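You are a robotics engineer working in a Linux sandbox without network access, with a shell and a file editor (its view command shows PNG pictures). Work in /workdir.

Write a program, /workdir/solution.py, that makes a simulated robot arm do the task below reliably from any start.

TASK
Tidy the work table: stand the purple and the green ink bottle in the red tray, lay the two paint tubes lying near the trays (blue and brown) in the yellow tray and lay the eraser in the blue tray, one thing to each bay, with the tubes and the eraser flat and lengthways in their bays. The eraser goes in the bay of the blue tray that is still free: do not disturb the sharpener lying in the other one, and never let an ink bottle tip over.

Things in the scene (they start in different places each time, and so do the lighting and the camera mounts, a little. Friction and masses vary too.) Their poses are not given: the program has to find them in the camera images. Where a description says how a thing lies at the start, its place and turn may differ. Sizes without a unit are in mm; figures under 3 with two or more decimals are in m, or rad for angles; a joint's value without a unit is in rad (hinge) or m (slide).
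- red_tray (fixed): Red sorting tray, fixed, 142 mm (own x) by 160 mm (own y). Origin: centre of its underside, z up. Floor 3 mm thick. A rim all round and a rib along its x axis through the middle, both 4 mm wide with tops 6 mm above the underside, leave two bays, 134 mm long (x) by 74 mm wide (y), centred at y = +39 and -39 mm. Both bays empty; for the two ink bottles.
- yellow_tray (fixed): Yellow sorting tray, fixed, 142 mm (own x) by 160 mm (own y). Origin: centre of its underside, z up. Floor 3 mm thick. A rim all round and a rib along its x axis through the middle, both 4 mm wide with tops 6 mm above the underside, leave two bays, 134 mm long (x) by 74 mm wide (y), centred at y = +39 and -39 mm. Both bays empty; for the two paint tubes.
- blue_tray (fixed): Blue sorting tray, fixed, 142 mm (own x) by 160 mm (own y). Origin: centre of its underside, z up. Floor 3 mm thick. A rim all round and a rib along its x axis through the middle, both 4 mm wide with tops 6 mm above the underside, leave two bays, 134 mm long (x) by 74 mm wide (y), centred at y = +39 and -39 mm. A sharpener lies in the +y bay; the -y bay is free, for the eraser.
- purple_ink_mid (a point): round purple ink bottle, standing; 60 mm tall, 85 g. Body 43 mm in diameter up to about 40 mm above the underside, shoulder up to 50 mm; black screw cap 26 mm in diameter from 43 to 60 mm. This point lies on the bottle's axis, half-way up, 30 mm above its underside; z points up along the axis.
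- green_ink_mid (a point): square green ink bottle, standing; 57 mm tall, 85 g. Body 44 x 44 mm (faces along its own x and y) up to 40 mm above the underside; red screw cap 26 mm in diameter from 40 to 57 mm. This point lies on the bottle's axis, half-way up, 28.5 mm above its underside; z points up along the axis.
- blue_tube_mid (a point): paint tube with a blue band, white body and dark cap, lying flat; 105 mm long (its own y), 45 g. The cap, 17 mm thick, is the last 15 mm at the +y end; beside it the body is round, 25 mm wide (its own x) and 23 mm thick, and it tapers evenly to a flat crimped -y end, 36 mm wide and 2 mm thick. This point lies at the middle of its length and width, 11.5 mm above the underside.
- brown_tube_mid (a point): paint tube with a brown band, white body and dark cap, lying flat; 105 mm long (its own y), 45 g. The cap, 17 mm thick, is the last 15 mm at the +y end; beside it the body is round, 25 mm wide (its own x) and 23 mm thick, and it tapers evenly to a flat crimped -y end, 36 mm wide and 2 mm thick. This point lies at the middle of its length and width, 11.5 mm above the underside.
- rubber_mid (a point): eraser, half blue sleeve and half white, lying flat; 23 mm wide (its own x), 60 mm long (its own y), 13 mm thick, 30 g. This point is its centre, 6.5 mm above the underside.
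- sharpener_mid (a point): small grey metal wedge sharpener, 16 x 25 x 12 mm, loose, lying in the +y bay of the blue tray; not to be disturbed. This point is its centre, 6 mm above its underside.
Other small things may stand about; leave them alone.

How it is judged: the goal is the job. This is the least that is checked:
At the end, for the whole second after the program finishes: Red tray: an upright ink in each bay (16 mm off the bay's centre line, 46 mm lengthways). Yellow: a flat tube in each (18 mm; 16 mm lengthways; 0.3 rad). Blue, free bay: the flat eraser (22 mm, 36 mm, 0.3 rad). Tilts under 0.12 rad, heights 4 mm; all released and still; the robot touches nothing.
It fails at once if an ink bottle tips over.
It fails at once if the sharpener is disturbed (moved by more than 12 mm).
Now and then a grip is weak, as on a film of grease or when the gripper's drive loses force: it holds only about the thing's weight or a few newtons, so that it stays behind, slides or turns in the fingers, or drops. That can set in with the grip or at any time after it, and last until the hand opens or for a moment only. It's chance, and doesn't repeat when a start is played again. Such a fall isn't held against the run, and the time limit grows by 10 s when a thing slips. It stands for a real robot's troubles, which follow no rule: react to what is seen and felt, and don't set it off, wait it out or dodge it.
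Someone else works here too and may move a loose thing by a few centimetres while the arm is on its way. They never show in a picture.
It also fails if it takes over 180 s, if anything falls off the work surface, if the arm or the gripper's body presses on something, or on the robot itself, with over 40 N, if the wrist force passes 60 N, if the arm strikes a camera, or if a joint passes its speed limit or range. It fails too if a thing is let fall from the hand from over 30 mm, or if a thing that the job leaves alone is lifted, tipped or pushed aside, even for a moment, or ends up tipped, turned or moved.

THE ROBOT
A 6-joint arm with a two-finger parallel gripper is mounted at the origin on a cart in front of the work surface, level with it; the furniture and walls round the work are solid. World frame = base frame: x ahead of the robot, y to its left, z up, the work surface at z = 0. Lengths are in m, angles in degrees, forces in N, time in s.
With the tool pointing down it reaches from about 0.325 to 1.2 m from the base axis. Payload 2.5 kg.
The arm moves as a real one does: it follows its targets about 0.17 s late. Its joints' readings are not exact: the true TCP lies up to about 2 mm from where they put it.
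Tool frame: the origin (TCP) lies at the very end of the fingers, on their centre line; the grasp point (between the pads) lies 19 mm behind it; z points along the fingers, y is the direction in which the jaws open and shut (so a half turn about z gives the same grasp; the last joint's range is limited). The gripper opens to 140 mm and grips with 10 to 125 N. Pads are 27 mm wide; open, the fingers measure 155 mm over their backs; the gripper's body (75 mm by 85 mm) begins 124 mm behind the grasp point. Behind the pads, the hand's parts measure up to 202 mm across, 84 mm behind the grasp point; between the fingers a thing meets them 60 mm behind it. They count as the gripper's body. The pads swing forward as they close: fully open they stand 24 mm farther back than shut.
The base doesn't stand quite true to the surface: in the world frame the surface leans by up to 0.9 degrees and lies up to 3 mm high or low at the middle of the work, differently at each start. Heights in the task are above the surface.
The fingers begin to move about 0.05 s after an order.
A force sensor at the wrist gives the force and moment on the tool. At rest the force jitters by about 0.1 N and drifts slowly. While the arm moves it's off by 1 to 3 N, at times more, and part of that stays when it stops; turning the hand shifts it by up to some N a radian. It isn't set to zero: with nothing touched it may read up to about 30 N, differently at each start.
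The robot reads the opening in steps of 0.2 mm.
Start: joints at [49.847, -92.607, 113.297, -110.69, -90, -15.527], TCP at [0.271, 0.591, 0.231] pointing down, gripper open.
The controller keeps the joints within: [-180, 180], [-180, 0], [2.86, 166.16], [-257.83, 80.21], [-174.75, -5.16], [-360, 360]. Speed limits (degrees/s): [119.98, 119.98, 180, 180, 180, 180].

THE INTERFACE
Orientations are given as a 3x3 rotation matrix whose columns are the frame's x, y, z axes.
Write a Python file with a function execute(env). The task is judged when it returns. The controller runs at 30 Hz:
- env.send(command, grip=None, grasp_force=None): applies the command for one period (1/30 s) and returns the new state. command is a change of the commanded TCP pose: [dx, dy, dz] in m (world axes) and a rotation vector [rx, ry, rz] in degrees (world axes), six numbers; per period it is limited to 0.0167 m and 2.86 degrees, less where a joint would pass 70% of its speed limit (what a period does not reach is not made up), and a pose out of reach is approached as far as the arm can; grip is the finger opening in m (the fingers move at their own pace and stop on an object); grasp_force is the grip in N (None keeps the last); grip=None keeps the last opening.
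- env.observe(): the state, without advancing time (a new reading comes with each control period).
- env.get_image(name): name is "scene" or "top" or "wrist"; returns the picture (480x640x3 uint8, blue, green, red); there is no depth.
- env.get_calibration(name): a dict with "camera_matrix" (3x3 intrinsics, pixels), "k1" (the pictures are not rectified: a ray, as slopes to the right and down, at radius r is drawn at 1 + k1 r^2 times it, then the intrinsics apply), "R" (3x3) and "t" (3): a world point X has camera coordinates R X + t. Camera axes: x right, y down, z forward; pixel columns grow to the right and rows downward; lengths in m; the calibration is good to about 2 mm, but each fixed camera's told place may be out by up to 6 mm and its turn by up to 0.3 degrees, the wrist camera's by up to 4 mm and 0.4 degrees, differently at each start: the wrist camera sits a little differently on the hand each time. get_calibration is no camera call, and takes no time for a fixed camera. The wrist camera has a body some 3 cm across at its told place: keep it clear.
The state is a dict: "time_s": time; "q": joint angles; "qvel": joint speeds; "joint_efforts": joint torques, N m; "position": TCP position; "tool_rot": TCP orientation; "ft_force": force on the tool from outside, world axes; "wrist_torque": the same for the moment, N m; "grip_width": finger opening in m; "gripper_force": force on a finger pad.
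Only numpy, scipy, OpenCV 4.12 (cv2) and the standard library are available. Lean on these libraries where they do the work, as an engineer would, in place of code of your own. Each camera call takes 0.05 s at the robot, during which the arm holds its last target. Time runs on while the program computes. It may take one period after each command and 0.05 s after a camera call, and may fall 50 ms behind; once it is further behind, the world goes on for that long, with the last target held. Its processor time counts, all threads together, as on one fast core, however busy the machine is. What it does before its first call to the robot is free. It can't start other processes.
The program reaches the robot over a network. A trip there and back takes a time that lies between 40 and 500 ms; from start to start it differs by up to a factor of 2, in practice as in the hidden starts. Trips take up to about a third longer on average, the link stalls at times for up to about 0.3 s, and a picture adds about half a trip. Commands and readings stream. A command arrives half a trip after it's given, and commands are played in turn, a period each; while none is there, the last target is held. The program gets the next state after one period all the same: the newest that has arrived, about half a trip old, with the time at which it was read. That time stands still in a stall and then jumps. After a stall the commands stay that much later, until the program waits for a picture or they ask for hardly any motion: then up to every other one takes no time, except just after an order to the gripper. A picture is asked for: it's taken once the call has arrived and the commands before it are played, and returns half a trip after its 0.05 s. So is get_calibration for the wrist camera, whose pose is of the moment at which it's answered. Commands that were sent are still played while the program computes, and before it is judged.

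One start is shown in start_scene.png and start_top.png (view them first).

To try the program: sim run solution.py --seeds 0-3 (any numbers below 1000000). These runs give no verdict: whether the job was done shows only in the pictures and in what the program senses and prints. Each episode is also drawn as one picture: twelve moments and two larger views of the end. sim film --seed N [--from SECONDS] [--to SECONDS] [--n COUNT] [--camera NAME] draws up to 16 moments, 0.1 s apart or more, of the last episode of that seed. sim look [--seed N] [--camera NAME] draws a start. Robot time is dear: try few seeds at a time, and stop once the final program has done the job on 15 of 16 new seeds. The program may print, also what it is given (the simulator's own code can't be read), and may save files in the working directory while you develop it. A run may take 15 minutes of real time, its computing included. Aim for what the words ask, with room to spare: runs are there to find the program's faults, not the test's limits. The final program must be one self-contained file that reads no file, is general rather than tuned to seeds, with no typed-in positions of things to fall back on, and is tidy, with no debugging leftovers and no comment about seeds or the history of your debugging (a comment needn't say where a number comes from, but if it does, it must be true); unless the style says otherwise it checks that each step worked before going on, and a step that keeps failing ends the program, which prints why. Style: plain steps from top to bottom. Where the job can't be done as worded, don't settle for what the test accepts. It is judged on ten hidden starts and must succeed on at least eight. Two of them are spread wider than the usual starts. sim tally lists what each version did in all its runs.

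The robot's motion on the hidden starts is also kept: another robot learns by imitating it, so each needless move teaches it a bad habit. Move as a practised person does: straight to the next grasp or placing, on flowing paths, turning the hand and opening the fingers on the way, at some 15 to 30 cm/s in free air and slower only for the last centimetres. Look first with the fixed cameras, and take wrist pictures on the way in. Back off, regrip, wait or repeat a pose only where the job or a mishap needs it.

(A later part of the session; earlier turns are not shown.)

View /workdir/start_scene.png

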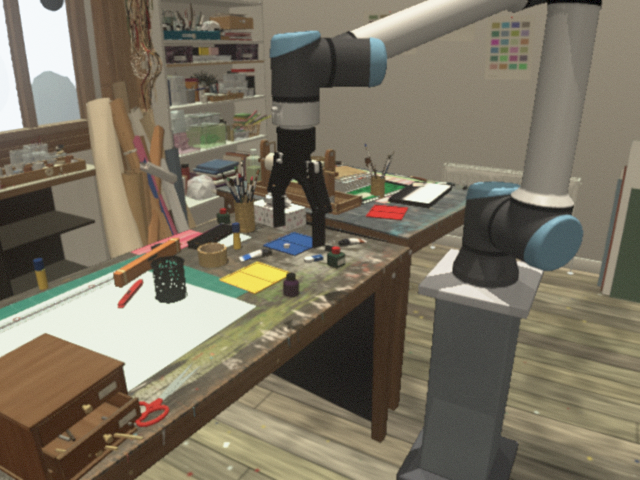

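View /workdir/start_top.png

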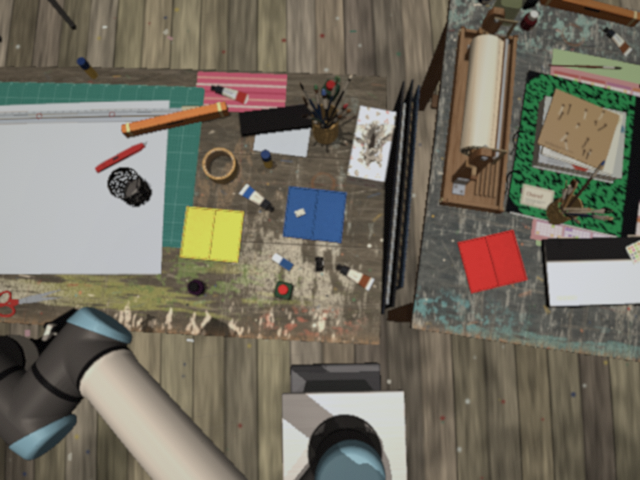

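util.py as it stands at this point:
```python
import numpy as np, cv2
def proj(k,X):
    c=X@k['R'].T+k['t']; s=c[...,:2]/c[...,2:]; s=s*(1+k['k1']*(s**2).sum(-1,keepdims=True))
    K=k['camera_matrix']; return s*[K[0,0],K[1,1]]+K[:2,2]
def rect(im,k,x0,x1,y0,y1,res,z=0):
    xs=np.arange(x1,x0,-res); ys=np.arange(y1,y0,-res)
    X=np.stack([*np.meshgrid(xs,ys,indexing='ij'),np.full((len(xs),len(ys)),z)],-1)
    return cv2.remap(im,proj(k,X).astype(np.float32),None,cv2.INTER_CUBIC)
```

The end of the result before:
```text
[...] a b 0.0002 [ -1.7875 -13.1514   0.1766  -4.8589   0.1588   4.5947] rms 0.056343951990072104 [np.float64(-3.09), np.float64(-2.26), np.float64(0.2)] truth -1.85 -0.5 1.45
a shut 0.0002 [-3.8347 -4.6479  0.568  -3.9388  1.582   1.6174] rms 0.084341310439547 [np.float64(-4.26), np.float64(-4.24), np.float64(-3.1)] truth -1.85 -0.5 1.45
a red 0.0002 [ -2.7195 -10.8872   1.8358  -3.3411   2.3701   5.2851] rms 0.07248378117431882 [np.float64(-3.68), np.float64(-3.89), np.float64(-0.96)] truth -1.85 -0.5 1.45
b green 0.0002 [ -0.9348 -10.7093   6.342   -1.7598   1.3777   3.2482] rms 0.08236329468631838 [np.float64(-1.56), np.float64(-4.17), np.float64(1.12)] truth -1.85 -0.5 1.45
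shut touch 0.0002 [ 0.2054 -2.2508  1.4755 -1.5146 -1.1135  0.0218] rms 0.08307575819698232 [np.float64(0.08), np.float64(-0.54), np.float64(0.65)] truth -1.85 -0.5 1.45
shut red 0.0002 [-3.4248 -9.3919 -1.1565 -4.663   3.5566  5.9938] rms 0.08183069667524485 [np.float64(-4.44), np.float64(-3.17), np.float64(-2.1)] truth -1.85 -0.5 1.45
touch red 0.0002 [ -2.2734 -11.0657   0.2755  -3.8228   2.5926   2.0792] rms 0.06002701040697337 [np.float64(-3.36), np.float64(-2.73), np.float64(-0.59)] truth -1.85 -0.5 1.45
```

```bash
cd /workdir; (for s in $(seq 36 99); do p=$(sim look --seed $s --camera top | awk '{print $2}'); mv $p looks/top$s.png; done) >/dev/null 2>&1 &
cd /workdir; sed -n '1,/^res=/p' proto.py | grep -v "print(p" > p2.py; cat >> p2.py <<'E'
Rm=Rot.from_rotvec([-.005,.001,.0057]).as_matrix(); tip=np.array([0,0,-.0237]); m=np.r_[tip+Rm@(C0+o0-tip)-C0,-.005,.001,.0057]
P={p['tag']:p for p in pics}
def crop(tag,x,y,z,yaw,w=.04,h=.07):
    C,R=world(P[tag],m); a,b=np.meshgrid(np.arange(-w,w,.0002),np.arange(h,-h,-.0002)); c,s=np.cos(yaw),np.sin(yaw)
    X=np.stack([x+c*a-s*b,y+s*a+c*b,0*a+z-.0019-.0125*(x-.5)],-1)
    o=cv2.remap(P[tag]['im'],px((X-C)@R).astype(np.float32),None,cv2.INTER_CUBIC)
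    for i in range(0,o.shape[0],50): cv2.line(o,(0,i),(o.shape[1],i),(0,255,255) if i==o.shape[0]//2 else (0,160,0),1)
    for i in range(0,o.shape[1],50): cv2.line(o,(i,0),(i,o.shape[0]),(0,255,255) if i==o.shape[1]//2 else (0,160,0),1)
    cv2.putText(o,tag,(5,20),0,.7,(0,0,255),2); return o
r1=[crop(t,.579,.277,.0115,np.radians(-90-21)) for t in('yellow','a','shut','touch')]+[crop('b',.417,.097,.013,0)]
r2=[crop('a',.416,.321,.0115,np.radians(48)),crop('yellow',.416,.321,.0115,np.radians(48)),crop('b',.461,.220,.04,0),crop('green',.414,-.018,.04,0),crop('b',.414,-.018,.04,0)]
cv2.imwrite('v.png',np.vstack([np.hstack(r1),np.hstack(r2)]))
def tri(obs):
    A=0;b=0
    for t,u in obs:
        C,R=world(P[t],m); dd=R@ray(np.array([u],float))[0]; dd/=np.linalg.norm(dd); M=np.eye(3)-np.outer(dd,dd); A=A+M;b=b+M@C
    X=np.linalg.solve(A,b); X[2]+=.0019+.0125*(X[0]-.5); return X*1000
print(tri([('yellow',(512.5,155)),('a',(306,163)),('shut',(114.5,368))]),tri([('yellow',(555,173)),('a',(358,183)),('shut',(177.5,389))]))
E
python3 p2.py
```

View /workdir/v.png

```text
[548.9686 301.9827   2.0958] [535.8382 269.3094   1.7864]
```

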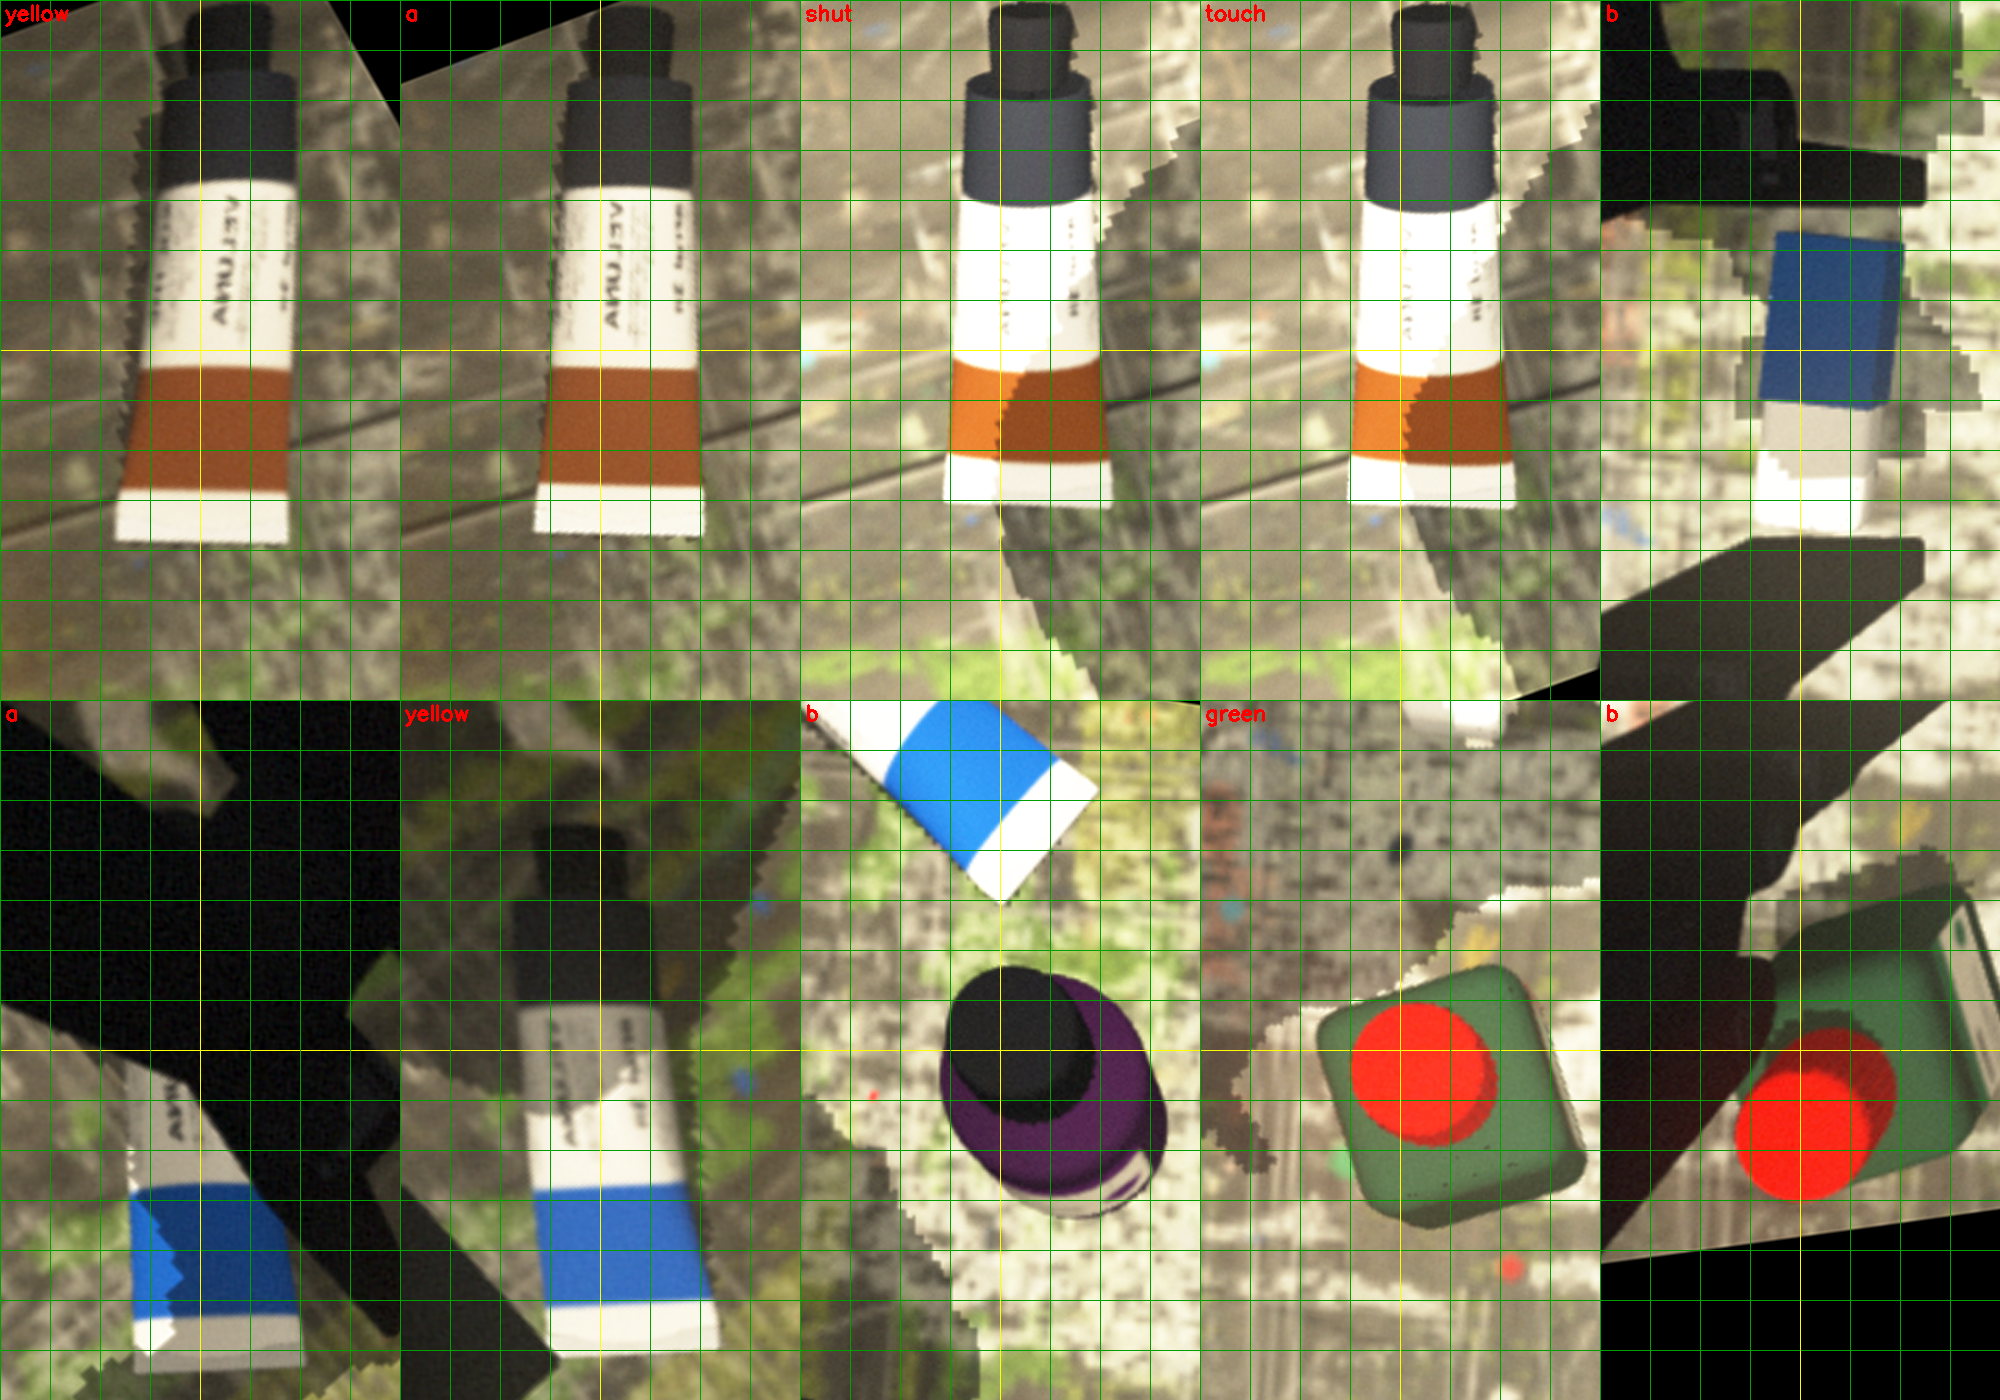

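```bash
cd /workdir; cat > solution.py <<'E'
"""Tidy the work table: inks to the red tray, paint tubes to the yellow, eraser to the blue.

The top camera finds the trays and the things roughly. The wrist camera measures each one
again on the way in, and with it the height of the table: the arm is too stiff to feel for it.
Lengths are in metres, angles in radians. A pose is (x, y, z, yaw).
"""
from dataclasses import dataclass

import cv2
import numpy as np
from scipy.ndimage import convolve1d, map_coordinates
from scipy.optimize import least_squares
from scipy.spatial.transform import Rotation

RATE = 30                    # control periods a second
FAST, NEAR, SLOW = 0.28, 0.14, 0.05   # m/s in free air, beside a thing, in the last centimetre
TURN_RATE = np.radians(72)
MIN_REACH = 0.335
ARM_LAG = 0.09               # time constant with which the arm closes on a held target
GRIP_FORCE = 14              # light, so that a thing set down early slides up in the fingers
LOOK_OPENING, FULL_OPENING = 0.072, 0.14
PAD_WIDTH, PAD_THICKNESS = 0.027, 0.0075
TRAY_FLOOR, TRAY_RIM, BAY_OFFSET = 0.003, 0.006, 0.039
TRAY_HALF, BAY_HALF = np.array([0.071, 0.080]), np.array([0.067, 0.037])
WORK_CENTRE, WORK_HALF = np.array([0.53, 0.05]), np.array([0.25, 0.55])
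SEEN = 0.4                   # least match score that counts as seeing a thing
TRIES = 4


class Failure(Exception):
    """A step that cannot be made to work."""


def turned(points, yaw):
    """Points (2-D or 3-D) turned about the vertical."""
    points = np.asarray(points, float)
    size = points.shape[-1]
    return points @ Rotation.from_rotvec([0, 0, yaw]).as_matrix()[:size, :size].T


def wrapped(angle, period):
    return (angle + period / 2) % period - period / 2


def gap_to_box(points, pose, half):
    """Distance from points to a rectangle lying at a pose; zero inside it."""
    local = turned(np.asarray(points)[..., :2] - pose[:2], -pose[3])
    return np.linalg.norm(np.maximum(np.abs(local) - half, 0), axis=-1)


# ---------------------------------------------------------------- what things look like

def excess(a, b):
    return (a - b) / (a + b + 20)


# Each cue maps blue, green and red values to a number that rises by about 1 on such a surface.
CUES = {
    "red": lambda b, g, r: np.clip(excess(r, np.maximum(b, g)) / 0.25 - 0.6, 0, 1),
    "yellow": lambda b, g, r: np.clip(excess(np.minimum(r, g), b) / 0.15 - 0.8, 0, 1),
    "blue": lambda b, g, r: np.clip(excess(b, r) / 0.25 - 0.2, 0, 1),
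    "brown": lambda b, g, r: np.clip(excess(r, np.maximum(b, g)) / 0.15 - 0.3, 0, 1),
    "green": lambda b, g, r: np.clip(excess(g, np.maximum(b, r)) / 0.06, 0, 1),
    "purple": lambda b, g, r: np.clip(excess(np.minimum(b, r), g) / 0.06 + 0.2, 0, 1),
    "white": lambda b, g, r: np.log(np.minimum(np.minimum(b, g), r) + 20) / 0.7,
    "dark": lambda b, g, r: -np.log(np.maximum(np.maximum(b, g), r) + 20) / 0.6,
}


def box(width, y0, y1, z0, z1):
    return np.array([(x, y, z) for x in (-width / 2, width / 2) for y in (y0, y1) for z in (z0, z1)])


def drum(diameter, z0, z1, squareness=1.0):
    angles = np.linspace(0, 2 * np.pi, 24, endpoint=False)
    ring = np.c_[np.cos(angles), np.sin(angles)]
    ring = np.sign(ring) * np.abs(ring) ** (1 / squareness) * diameter / 2
    return np.array([(x, y, z) for x, y in ring for z in (z0, z1)])


def tube_parts(band):
    def piece(*ends):
        widths = np.interp(ends, [-0.0525, 0.0375], [0.036, 0.025])
        tops = np.interp(ends, [-0.0525, 0.0375], [0.002, 0.023])
        return np.array([(w / 2 * np.cos(a), y, top / 2 * (1 + np.sin(a)))
                         for y, w, top in zip(ends, widths, tops) for a in np.linspace(0, np.pi, 5)])
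    return [(piece(-0.0525, -0.043), ["white"]), (piece(-0.043, -0.0195), [band]),
            (piece(-0.0195, 0.015), ["white"]), (piece(0.015, 0.0375), ["dark"]),
            (box(0.016, 0.0375, 0.0525, 0.010, 0.016), ["dark"])]


@dataclass(eq=False)
class Shape:
    """Convex parts in drawing order, each with the cues it shows; the origin is underneath."""
    name: str
    parts: list
    look_period: float           # turn after which it looks the same; 0 if it is round
    pose: np.ndarray = None

    @property
    def half(self):
        return np.abs(np.vstack([points for points, _ in self.parts])).max(0)[:2]

    @property
    def height(self):
        return max(points[:, 2].max() for points, _ in self.parts)


@dataclass(eq=False)
class Thing(Shape):
    """A shape to be moved. The jaws close along its own x."""
    tray: str = ""
    width: float = 0.0           # between the pads
    grip_y: float = 0.0          # pads' centre along its own y
    grip_z: float = 0.004        # fingertips above its underside
    play: float = 0.0            # how far from a bay's middle it may be put, lengthways
    standing: bool = False


def make_things():
    ink = dict(tray="red", grip_z=0.017, play=0.032, standing=True)
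    tube = dict(tray="yellow", width=0.029, grip_y=0.018, play=0.006)
    return [
        Thing("green ink", [(drum(0.044, 0.008, 0.038, 4), ["green", "dark"]),
                            (drum(0.026, 0.040, 0.057), ["red"])], np.pi / 2, width=0.044, **ink),
        Thing("blue tube", tube_parts("blue"), 2 * np.pi, **tube),
        Thing("brown tube", tube_parts("brown"), 2 * np.pi, **tube),
        Thing("purple ink", [(drum(0.043, 0.004, 0.041), ["purple", "dark"]),
                             (drum(0.026, 0.046, 0.060), ["dark"])], 0, width=0.043, **ink),
        Thing("eraser", [(box(0.023, -0.030, -0.004, 0.002, 0.013), ["white"]),
                         (box(0.023, -0.004, 0.030, 0.002, 0.013), ["blue"])], 2 * np.pi,
              tray="blue", width=0.023, play=0.027),
    ]


def make_trays():
    slab = box(2 * TRAY_HALF[0], -TRAY_HALF[1], TRAY_HALF[1], 0, TRAY_RIM)
    return {colour: Shape(colour + " tray", [(slab, [colour])], np.pi) for colour in ("red", "yellow", "blue")}


# ---------------------------------------------------------------- finding things in a picture

@dataclass
class View:
    """A picture without lens distortion. The columns of `axes` are the camera's axes."""
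    image: np.ndarray
    matrix: np.ndarray
    axes: np.ndarray
    centre: np.ndarray

    def pixels(self, points):
        scaled = (points - self.centre) @ self.axes @ self.matrix.T
        return scaled[..., :2] / scaled[..., 2:]

    def homography(self, origin, across, down):
        """Takes (i, j) to the pixel that shows origin + i * across + j * down."""
        return self.matrix @ self.axes.T @ np.c_[across, down, origin - self.centre]

    def on_level(self, points, z):
        """Where points appear to lie on the level z."""
        rays = points - self.centre
        return self.centre[:2] + rays[:, :2] * (z - self.centre[2]) / rays[:, 2:]

    def plan(self, middle, half_cells, cell):
        """The level through a point seen from straight above; columns run along x, rows along y."""
        origin = middle - np.r_[half_cells, 0] * cell
        to_picture = self.homography(origin, [cell, 0, 0], [0, cell, 0])
        return cv2.warpPerspective(self.image, to_picture, tuple(2 * half_cells + 1), borderMode=cv2.BORDER_REPLICATE,
                                   flags=cv2.INTER_LINEAR | cv2.WARP_INVERSE_MAP).astype(np.float32)

    def without(self, solids):
        """A copy with convex solids painted over in the picture's usual colour."""
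        image = self.image.copy()
        usual = np.median(image[::8, ::8].reshape(-1, 3), axis=0).tolist()
        for points in solids:
            cv2.fillConvexPoly(image, cv2.convexHull(np.rint(self.pixels(points)).astype(np.int32)), usual)
        return View(image, self.matrix, self.axes, self.centre)


def undistorted(image, calibration):
    return cv2.undistort(image, calibration["camera_matrix"], np.array([calibration["k1"], 0, 0, 0]))


def top_view(env):
    image, told = env.get_image("top"), env.get_calibration("top")
    return View(undistorted(image, told), told["camera_matrix"], told["R"].T, -told["R"].T @ told["t"])


def bounds(shape, margin=0.003):
    """Corners of a box round a shape where it lies."""
    x, y = shape.half + margin
    return turned(box(2 * x, -y, y, 0, shape.height), shape.pose[3]) + shape.pose[:3]


def best_match(view, shape, guess, reach, yaws, cell):
    """The pose near a guess at which each of the shape's cues stands out most from its surroundings."""
    level = guess[2] + shape.height / 2
    rim = max(2, round(0.005 / cell))
    half = int((np.linalg.norm(shape.half) + 0.2 * shape.height) / cell) + rim
    span = np.ceil(np.broadcast_to(reach, 2) / cell).astype(int)
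    channels = cv2.split(view.plan(np.r_[guess[:2], level], span + half, cell))
    maps = {cue: CUES[cue](*channels) for _, cues in shape.parts for cue in cues}
    disc = cv2.getStructuringElement(cv2.MORPH_ELLIPSE, (2 * rim + 1, 2 * rim + 1))
    best_pose, best_score = np.array(guess), 0.0
    for yaw in yaws:
        drawing = np.zeros((2 * half + 1, 2 * half + 1), np.uint8)
        for number, (points, _) in enumerate(shape.parts, 1):
            outline = (view.on_level(turned(points, yaw) + guess[:3], level) - guess[:2]) / cell + half
            cv2.fillConvexPoly(drawing, cv2.convexHull(np.rint(16 * outline).astype(np.int32)), number, shift=4)
        scores = 1.0
        for cue, values in maps.items():
            inside = np.array([0] + [cue in cues for _, cues in shape.parts], np.float32)[drawing]
            around = cv2.dilate(inside, disc) - inside
            contrast = cv2.matchTemplate(values, inside / inside.sum() - around / around.sum(), cv2.TM_CCORR)
            scores = scores * np.maximum(contrast, 0)
        _, score, _, corner = cv2.minMaxLoc(scores)
        if score > best_score:
            best_pose, best_score = np.r_[guess[:2] + (corner - span) * cell, guess[2], yaw], score
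    return best_pose, best_score ** (1 / len(maps))


def locate(view, shape, guess, reach, cell):
    """Search all turns within reach of a guess, then refine to the given cell. Returns pose and score."""
    coarse = max(0.003, shape.half[0] / 14)
    yaws = guess[3] + np.arange(0, max(shape.look_period, 1e-6) - 1e-9, np.radians(12))
    pose, _ = best_match(view, shape, guess, reach, yaws, coarse)
    for step, size, window in ((4, 2 * cell, 0.008), (1.3, cell, 0.003)):
        yaws = pose[3] + np.radians(step) * (np.arange(-2, 3) if shape.look_period else np.zeros(1))
        pose, score = best_match(view, shape, pose, window, yaws, size)
    return pose, score


def find_from_top(view, shape):
    pose, score = locate(view, shape, np.r_[WORK_CENTRE, 0, 0], WORK_HALF, max(0.0013, shape.half[0] / 35))
    if score < SEEN:
        raise Failure(f"the top camera does not show the {shape.name}")
    shape.pose = pose
    return score
E
cat > caltop.py <<'E'
import pickle,glob,os
from util import *
d=pickle.load(open('data/p0.pkl','rb')); im0,k0=d['top']; K=k0['camera_matrix']; D=np.array([k0['k1'],0,0,0])
sift=cv2.SIFT_create(contrastThreshold=.02); mask=np.zeros((480,640),np.uint8); mask[60:320]=1
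kp0,d0=sift.detectAndCompute(im0,mask); C=-k0['R'].T@k0['t']
r=np.c_[cv2.undistortPoints(np.array([k.pt for k in kp0])[:,None],K,D)[:,0],np.ones(len(kp0))]@k0['R']; X=C-r*(C[2]/r[:,2:])
out={}
for f in glob.glob('looks/top*.png'):
    im=cv2.imread(f); kp,de=sift.detectAndCompute(im,None)
    m=[a for a,b in cv2.BFMatcher().knnMatch(d0,de,k=2) if a.distance<.7*b.distance]
    ok,rv,t,inl=cv2.solvePnPRansac(X[[a.queryIdx for a in m]],np.array([kp[a.trainIdx].pt for a in m]),K,D,cv2.Rodrigues(k0['R'])[0],k0['t'].reshape(3,1).copy(),True,reprojectionError=1.2)
    out[int(f[9:-4])]=dict(k0,R=cv2.Rodrigues(rv)[0],t=t.ravel())
pickle.dump(out,open('looks/cal.pkl','wb')); print(len(out))
E
cat > testtop.py <<'E'
import pickle,time,sys,cv2,numpy as np, solution as S
cv2.setNumThreads(1)
cal=pickle.load(open('looks/cal.pkl','rb'))
class E:
    def __init__(s,n): s.n=n
    def get_image(s,c): return cv2.imread(f'looks/top{s.n}.png')
    def get_calibration(s,c): return cal[s.n]
S.SEEN=0; tiles=[]; res={}
for n in sorted(cal):
    t=time.process_time(); v0=v=S.top_view(E(n)); row=[];sec=[]; out=[]
    shapes=list(S.make_trays().values())+S.make_things()
    for sh in shapes:
        row.append(S.locate(v,sh,np.r_[S.WORK_CENTRE,0,0],S.WORK_HALF,max(0.0013, sh.half[0] / 35))); sh.pose=row[-1][0]; v=v.without([S.bounds(sh)])
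    t=time.process_time()-t
    for sh in shapes[3:]: sec.append(S.locate(v,sh,np.r_[S.WORK_CENTRE,0,0],S.WORK_HALF,.0013)[1])
    print(n,' '.join('%.2f'%r[1] for r in row),'| next',' '.join('%.2f'%s for s in sec),'t %.2f'%t, np.round([S.wrapped(np.degrees(s.pose[3]),180) for s in shapes[:3]]))
    res[n]=[s.pose for s in shapes]
    im=cv2.resize(v0.image,None,fx=3,fy=3,interpolation=cv2.INTER_CUBIC); T=[]
    for sh in shapes[3:]:
        im2=im.copy()
        for p,_ in sh.parts: cv2.polylines(im2,[cv2.convexHull(np.rint(3*v0.pixels(S.turned(p,sh.pose[3])+sh.pose[:3])+1).astype(np.int32))],True,(0,255,255),1)
        u=3*v0.pixels(sh.pose[:3]); T.append(cv2.getRectSubPix(im2,(126,126),tuple(u)))
    T=np.hstack(T); cv2.putText(T,str(n),(2,15),0,.6,(0,0,255),2); tiles.append(T)
while len(tiles)%36: tiles.append(tiles[0]*0)
for k in range(len(tiles)//36): cv2.imwrite(f'm{k}.png',np.vstack([np.hstack(tiles[36*k+3*i:36*k+3*i+3]) for i in range(12)]))
pickle.dump(res,open('looks/res.pkl','wb'))
E
sleep 100; python3 caltop.py; python3 testtop.py
```

```text
100
0 0.85 0.88 0.84 0.69 0.74 0.72 0.64 0.74 | next 0.00 0.27 0.31 0.27 0.35 t 0.47 [-13.   7. -15.]
1 0.93 0.75 0.87 0.69 0.77 0.73 0.67 0.63 | next 0.01 0.26 0.33 0.09 0.31 t 0.55 [13. -3.  1.]
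2 0.94 0.90 0.78 0.68 0.76 0.74 0.62 0.67 | next 0.02 0.27 0.32 0.22 0.32 t 0.54 [-12. -13. -11.]
3 0.94 0.85 0.85 0.58 0.68 0.71 0.61 0.78 | next 0.00 0.40 0.40 0.30 0.32 t 0.51 [ 3. -9.  0.]
4 0.94 0.90 0.83 0.77 0.80 0.71 0.66 0.71 | next 0.00 0.28 0.36 0.17 0.36 t 0.53 [-12.  -9.  -1.]
5 0.95 0.87 0.92 0.72 0.70 0.76 0.63 0.60 | next 0.01 0.43 0.45 0.23 0.35 t 0.54 [ -7. -13.  -8.]
6 0.94 0.96 0.83 0.64 0.70 0.62 0.60 0.61 | next 0.00 0.33 0.35 0.13 0.29 t 0.49 [-4. -5.  9.]
7 0.79 0.91 0.82 0.73 0.79 0.83 0.60 0.78 | next 0.01 0.25 0.36 0.27 0.34 t 0.42 [-8.  9. -7.]
8 0.95 0.66 0.91 0.70 0.72 0.79 0.54 0.57 | next 0.03 0.43 0.41 0.21 0.37 t 0.44 [ 8. -3. -7.]
9 0.94 0.90 0.84 0.74 0.76 0.73 0.66 0.74 | next 0.00 0.28 0.36 0.19 0.35 t 0.39 [  8.  12. -12.]
10 0.93 0.87 0.88 0.52 0.66 0.70 0.49 0.66 | next 0.01 0.26 0.34 0.22 0.31 t 0.40 [-11.   9.  -4.]
11 0.95 0.77 0.91 0.62 0.77 0.76 0.66 0.77 | next 0.01 0.27 0.32 0.29 0.33 t 0.40 [-13. -11.   0.]
12 0.94 0.89 0.80 0.71 0.80 0.71 0.65 0.68 | next 0.03 0.43 0.40 0.21 0.35 t 0.38 [ -9. -11.   0.]
13 0.91 0.93 0.86 0.57 0.72 0.68 0.59 0.57 | next 0.00 0.30 0.33 0.10 0.26 t 0.44 [ -7. -15.   9.]
14 0.94 0.79 0.89 0.71 0.74 0.71 0.68 0.68 | next 0.01 0.36 0.38 0.21 0.33 t 0.43 [ 11.   7. -12.]
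15 0.94 0.91 0.90 0.64 0.67 0.70 0.50 0.61 | next 0.00 0.29 0.33 0.13 0.31 t 0.51 [-13.  -4.   9.]
16 0.93 0.89 0.84 0.71 0.78 0.73 0.63 0.69 | next 0.00 0.42 0.40 0.20 0.35 t 0.52 [-4. 11.  5.]
17 0.95 0.88 0.89 0.63 0.73 0.66 0.39 0.56 | next 0.07 0.25 0.34 0.07 0.22 t 0.52 [-4.  3.  3.]
18 0.94 0.76 0.90 0.74 0.73 0.76 0.65 0.64 | next 0.01 0.27 0.31 0.23 0.32 t 0.53 [-12.   3.   7.]
19 0.93 0.91 0.78 0.59 0.70 0.70 0.61 0.74 | next 0.00 0.27 0.30 0.17 0.33 t 0.51 [-12.   1.  -1.]
20 0.93 0.69 0.91 0.49 0.70 0.70 0.56 0.72 | next 0.00 0.23 0.21 0.14 0.28 t 0.53 [ 0. 15. -7.]
21 0.92 0.95 0.91 0.58 0.64 0.63 0.50 0.76 | next 0.00 0.29 0.37 0.16 0.33 t 0.51 [-12. -11.   5.]
22 0.74 0.93 0.92 0.71 0.77 0.78 0.65 0.74 | next 0.00 0.29 0.37 0.28 0.39 t 0.49 [  5.   9. -13.]
23 0.94 0.81 0.85 0.64 0.74 0.71 0.55 0.70 | next 0.01 0.38 0.40 0.26 0.30 t 0.50 [-11.  -8.  -4.]
24 0.95 0.90 0.69 0.67 0.74 0.74 0.68 0.74 | next 0.00 0.31 0.30 0.33 0.35 t 0.48 [  0. -12.  -3.]
25 0.85 0.90 0.85 0.51 0.63 0.63 0.49 0.59 | next 0.02 0.26 0.37 0.06 0.26 t 0.51 [-4.  8. 12.]
26 0.87 0.75 0.83 0.68 0.67 0.71 0.60 0.69 | next 0.00 0.41 0.41 0.12 0.34 t 0.43 [ 5. -9. -5.]
27 0.95 0.89 0.74 0.70 0.75 0.70 0.62 0.78 | next 0.01 0.27 0.34 0.17 0.33 t 0.42 [-5. -9. -9.]
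28 0.94 0.88 0.85 0.74 0.83 0.71 0.70 0.83 | next 0.04 0.28 0.35 0.31 0.35 t 0.53 [-13.  13.   9.]
29 0.95 0.90 0.92 0.70 0.77 0.77 0.63 0.80 | next 0.01 0.38 0.41 0.23 0.32 t 0.52 [-7. -3.  3.]
30 0.89 0.95 0.90 0.66 0.71 0.70 0.60 0.78 | next 0.01 0.30 0.33 0.28 0.33 t 0.50 [  3. -11.   4.]
31 0.94 0.89 0.87 0.66 0.72 0.77 0.67 0.73 | next 0.11 0.39 0.42 0.19 0.36 t 0.32 [ 0. -9. 15.]
32 0.94 0.74 0.92 0.76 0.80 0.75 0.67 0.73 | next 0.00 0.40 0.45 0.12 0.34 t 0.31 [-5.  4.  1.]
33 0.95 0.92 0.79 0.67 0.71 0.78 0.67 0.70 | next 0.00 0.28 0.35 0.30 0.34 t 0.51 [ -7.   1. -13.]
34 0.92 0.67 0.90 0.54 0.65 0.66 0.43 0.55 | next 0.00 0.20 0.23 0.13 0.25 t 0.50 [ 4. 12.  5.]
35 0.89 0.94 0.89 0.53 0.53 0.66 0.54 0.56 | next 0.05 0.26 0.34 0.04 0.26 t 0.44 [ 12.  12. -11.]
36 0.94 0.94 0.67 0.67 0.73 0.71 0.57 0.67 | next 0.00 0.21 0.24 0.11 0.36 t 0.44 [-3. 11. -3.]
37 0.89 0.92 0.71 0.68 0.79 0.74 0.67 0.79 | next 0.00 0.27 0.34 0.14 0.38 t 0.41 [  7. -12.   5.]
38 0.93 0.88 0.91 0.59 0.79 0.68 0.59 0.70 | next 0.00 0.33 0.38 0.16 0.29 t 0.50 [  4.   0. -12.]
39 0.93 0.95 0.73 0.72 0.77 0.74 0.62 0.65 | next 0.00 0.29 0.36 0.27 0.37 t 0.52 [-5. -8.  4.]
40 0.94 0.95 0.81 0.64 0.72 0.71 0.55 0.74 | next 0.04 0.36 0.44 0.13 0.28 t 0.48 [-13.  -4. -12.]
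41 0.77 0.94 0.80 0.65 0.72 0.68 0.61 0.59 | next 0.00 0.23 0.24 0.13 0.30 t 0.48 [ 9.  3. 11.]
42 0.93 0.94 0.73 0.62 0.66 0.62 0.51 0.78 | next 0.00 0.31 0.33 0.11 0.30 t 0.53 [ 5.  8. 12.]
43 0.94 0.92 0.91 0.70 0.78 0.74 0.60 0.81 | next 0.02 0.41 0.43 0.33 0.35 t 0.55 [ 9. -7. 12.]
44 0.93 0.93 0.88 0.71 0.73 0.79 0.61 0.79 | next 0.00 0.39 0.42 0.28 0.32 t 0.53 [13. -4. -3.]
45 0.90 0.91 0.83 0.67 0.73 0.71 0.62 0.69 | next 0.01 0.38 0.40 0.23 0.31 t 0.49 [ 8.  3. 11.]
46 0.93 0.82 0.91 0.76 0.79 0.80 0.64 0.75 | next 0.00 0.42 0.43 0.18 0.30 t 0.48 [4. 8. 0.]
47 0.94 0.67 0.86 0.69 0.75 0.73 0.64 0.72 | next 0.00 0.28 0.34 0.31 0.35 t 0.48 [-11.  11.   8.]
48 0.93 0.88 0.91 0.67 0.80 0.78 0.63 0.80 | next 0.01 0.38 0.44 0.31 0.31 t 0.51 [  5.   1. -12.]
49 0.93 0.95 0.88 0.69 0.68 0.70 0.59 0.82 | next 0.00 0.32 0.34 0.12 0.29 t 0.54 [ 4. 15.  4.]
50 0.93 0.90 0.87 0.66 0.77 0.74 0.57 0.79 | next 0.01 0.37 0.43 0.23 0.31 t 0.49 [13.  1. -3.]
51 0.94 0.76 0.82 0.65 0.83 0.70 0.64 0.69 | next 0.01 0.40 0.50 0.23 0.36 t 0.49 [-8.  7.  9.]
52 0.92 0.82 0.88 0.63 0.73 0.72 0.60 0.78 | next 0.00 0.27 0.32 0.24 0.32 t 0.52 [-15. -15.   0.]
53 0.93 0.92 0.90 0.67 0.82 0.78 0.71 0.62 | next 0.01 0.27 0.32 0.30 0.33 t 0.42 [13.  5. -5.]
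54 0.94 0.95 0.85 0.63 0.64 0.68 0.56 0.69 | next 0.00 0.23 0.22 0.00 0.28 t 0.36 [  1. -11.   5.]
55 0.81 0.89 0.92 0.69 0.74 0.79 0.63 0.84 | next 0.00 0.31 0.36 0.23 0.34 t 0.34 [-7. 13.  3.]
56 0.91 0.92 0.78 0.68 0.80 0.72 0.62 0.74 | next 0.02 0.40 0.45 0.23 0.34 t 0.40 [ 7. -4.  3.]
57 0.95 0.74 0.93 0.71 0.78 0.73 0.64 0.80 | next 0.04 0.43 0.42 0.26 0.35 t 0.50 [-5.  7.  0.]
58 0.94 0.89 0.74 0.59 0.67 0.60 0.51 0.73 | next 0.00 0.17 0.24 0.05 0.27 t 0.54 [ -8. -11.  -8.]
59 0.94 0.94 0.91 0.73 0.68 0.74 0.69 0.68 | next 0.00 0.28 0.33 0.27 0.35 t 0.48 [-4. 13.  5.]
60 0.92 0.93 0.78 0.53 0.71 0.65 0.58 0.78 | next 0.00 0.27 0.29 0.22 0.35 t 0.51 [ 13.  15. -15.]
61 0.93 0.93 0.92 0.76 0.72 0.71 0.64 0.71 | next 0.00 0.44 0.41 0.08 0.36 t 0.40 [ 5. 13.  3.]
62 0.91 0.92 0.91 0.64 0.74 0.74 0.58 0.66 | next 0.00 0.42 0.38 0.24 0.35 t 0.40 [ -5.  11. -15.]
63 0.93 0.93 0.67 0.61 0.66 0.63 0.57 0.66 | next 0.00 0.30 0.30 0.11 0.33 t 0.41 [ 1. -7.  0.]
64 0.77 0.85 0.87 0.70 0.70 0.68 0.69 0.72 | next 0.03 0.43 0.39 0.19 0.37 t 0.40 [-5.  3.  1.]
65 0.92 0.94 0.90 0.66 0.78 0.70 0.63 0.80 | next 0.04 0.37 0.41 0.20 0.33 t 0.40 [ -8. -13. -13.]
66 0.94 0.93 0.79 0.74 0.71 0.78 0.62 0.79 | next 0.00 0.29 0.35 0.24 0.35 t 0.39 [ 4. -3.  1.]
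67 0.94 0.77 0.87 0.73 0.72 0.77 0.59 0.83 | next 0.02 0.37 0.46 0.28 0.33 t 0.40 [ -5.  -4. -15.]
68 0.81 0.92 0.83 0.65 0.75 0.64 0.50 0.67 | next 0.00 0.28 0.32 0.07 0.23 t 0.37 [4. 0. 7.]
69 0.94 0.90 0.78 0.64 0.61 0.63 0.57 0.75 | next 0.00 0.29 0.33 0.28 0.34 t 0.39 [ 7. -3.  5.]
70 0.79 0.93 0.69 0.65 0.66 0.60 0.64 0.74 | next 0.00 0.31 0.26 0.07 0.39 t 0.40 [ 13. -15.  83.]
71 0.91 0.70 0.81 0.61 0.60 0.63 0.37 0.57 | next 0.01 0.21 0.25 0.04 0.27 t 0.40 [ 4. -8. -4.]
72 0.94 0.92 0.80 0.58 0.71 0.66 0.55 0.61 | next 0.03 0.25 0.25 0.07 0.32 t 0.41 [-11. -13.  -4.]
73 0.89 0.96 0.90 0.64 0.80 0.72 0.62 0.72 | next 0.00 0.39 0.39 0.29 0.35 t 0.43 [ 13.  -9. -12.]
74 0.95 0.75 0.90 0.66 0.78 0.76 0.60 0.72 | next 0.01 0.37 0.43 0.20 0.32 t 0.35 [ 5.  7. 13.]
75 0.69 0.81 0.88 0.64 0.79 0.74 0.64 0.80 | next 0.00 0.27 0.34 0.27 0.34 t 0.46 [ 5. 13.  9.]
76 0.93 0.92 0.91 0.63 0.76 0.68 0.63 0.74 | next 0.00 0.40 0.38 0.21 0.35 t 0.33 [  7.  13. -13.]
77 0.95 0.88 0.78 0.62 0.71 0.74 0.59 0.63 | next 0.01 0.27 0.34 0.13 0.33 t 0.48 [ -4. -12.   3.]
78 0.95 0.79 0.68 0.67 0.69 0.70 0.67 0.80 | next 0.01 0.42 0.49 0.24 0.34 t 0.37 [ 9. -5. -7.]
79 0.92 0.92 0.75 0.58 0.62 0.69 0.30 0.32 | next 0.00 0.27 0.32 0.10 0.28 t 0.40 [-13.  -3.   3.]
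80 0.95 0.80 0.82 0.71 0.75 0.75 0.63 0.69 | next 0.01 0.39 0.41 0.25 0.34 t 0.41 [ 3.  8. -5.]
81 0.94 0.80 0.85 0.62 0.54 0.63 0.43 0.70 | next 0.00 0.27 0.33 0.11 0.31 t 0.41 [  3. -12.   7.]
82 0.94 0.93 0.91 0.72 0.75 0.75 0.63 0.80 | next 0.00 0.42 0.44 0.10 0.35 t 0.39 [15. -5. -4.]
83 0.94 0.68 0.86 0.58 0.64 0.66 0.57 0.60 | next 0.02 0.31 0.36 0.06 0.26 t 0.53 [-5. -3.  1.]
84 0.77 0.93 0.91 0.69 0.75 0.79 0.58 0.80 | next 0.00 0.42 0.43 0.14 0.35 t 0.49 [11. -5. -3.]
85 0.93 0.81 0.69 0.66 0.67 0.69 0.57 0.70 | next 0.03 0.33 0.37 0.01 0.34 t 0.52 [-1.  4.  0.]
86 0.94 0.92 0.81 0.56 0.63 0.65 0.51 0.67 | next 0.00 0.18 0.23 0.05 0.22 t 0.36 [ -4. -11.  -7.]
87 0.94 0.91 0.82 0.67 0.62 0.70 0.62 0.66 | next 0.00 0.27 0.33 0.27 0.33 t 0.40 [  0.   0. -15.]
88 0.93 0.76 0.87 0.68 0.74 0.77 0.66 0.70 | next 0.00 0.40 0.39 0.31 0.33 t 0.32 [ 5. -5.  5.]
89 0.88 0.92 0.78 0.69 0.77 0.75 0.62 0.77 | next 0.00 0.29 0.34 0.22 0.35 t 0.52 [-13.   4.  13.]
90 0.72 0.94 0.87 0.53 0.63 0.71 0.53 0.69 | next 0.00 0.19 0.24 0.03 0.34 t 0.53 [-1. 11. 11.]
91 0.93 0.92 0.84 0.65 0.73 0.73 0.63 0.85 | next 0.00 0.39 0.40 0.12 0.35 t 0.53 [-7. 12.  9.]
92 0.94 0.91 0.70 0.60 0.61 0.73 0.55 0.73 | next 0.00 0.22 0.27 0.03 0.28 t 0.50 [ -4. -15.  -8.]
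93 0.95 0.75 0.86 0.60 0.59 0.67 0.55 0.64 | next 0.00 0.30 0.36 0.08 0.27 t 0.52 [-1. -3. 15.]
94 0.94 0.73 0.88 0.66 0.72 0.65 0.67 0.88 | next 0.00 0.42 0.41 0.13 0.35 t 0.52 [-13.  11.   8.]
95 0.94 0.91 0.91 0.67 0.74 0.76 0.61 0.56 | next 0.04 0.40 0.40 0.14 0.35 t 0.53 [-3.  8.  0.]
96 0.94 0.92 0.85 0.63 0.66 0.67 0.56 0.78 | next 0.00 0.30 0.40 0.09 0.28 t 0.48 [ 0. 13. -9.]
97 0.94 0.88 0.79 0.49 0.66 0.64 0.53 0.76 | next 0.00 0.19 0.23 0.09 0.23 t 0.52 [ 13. -13.  -9.]
98 0.93 0.76 0.91 0.63 0.70 0.71 0.57 0.72 | next 0.00 0.32 0.33 0.05 0.27 t 0.38 [ -5. -13. -13.]
99 0.93 0.60 0.88 0.59 0.64 0.77 0.60 0.70 | next 0.10 0.41 0.37 0.25 0.33 t 0.39 [13.  3. -7.]
```

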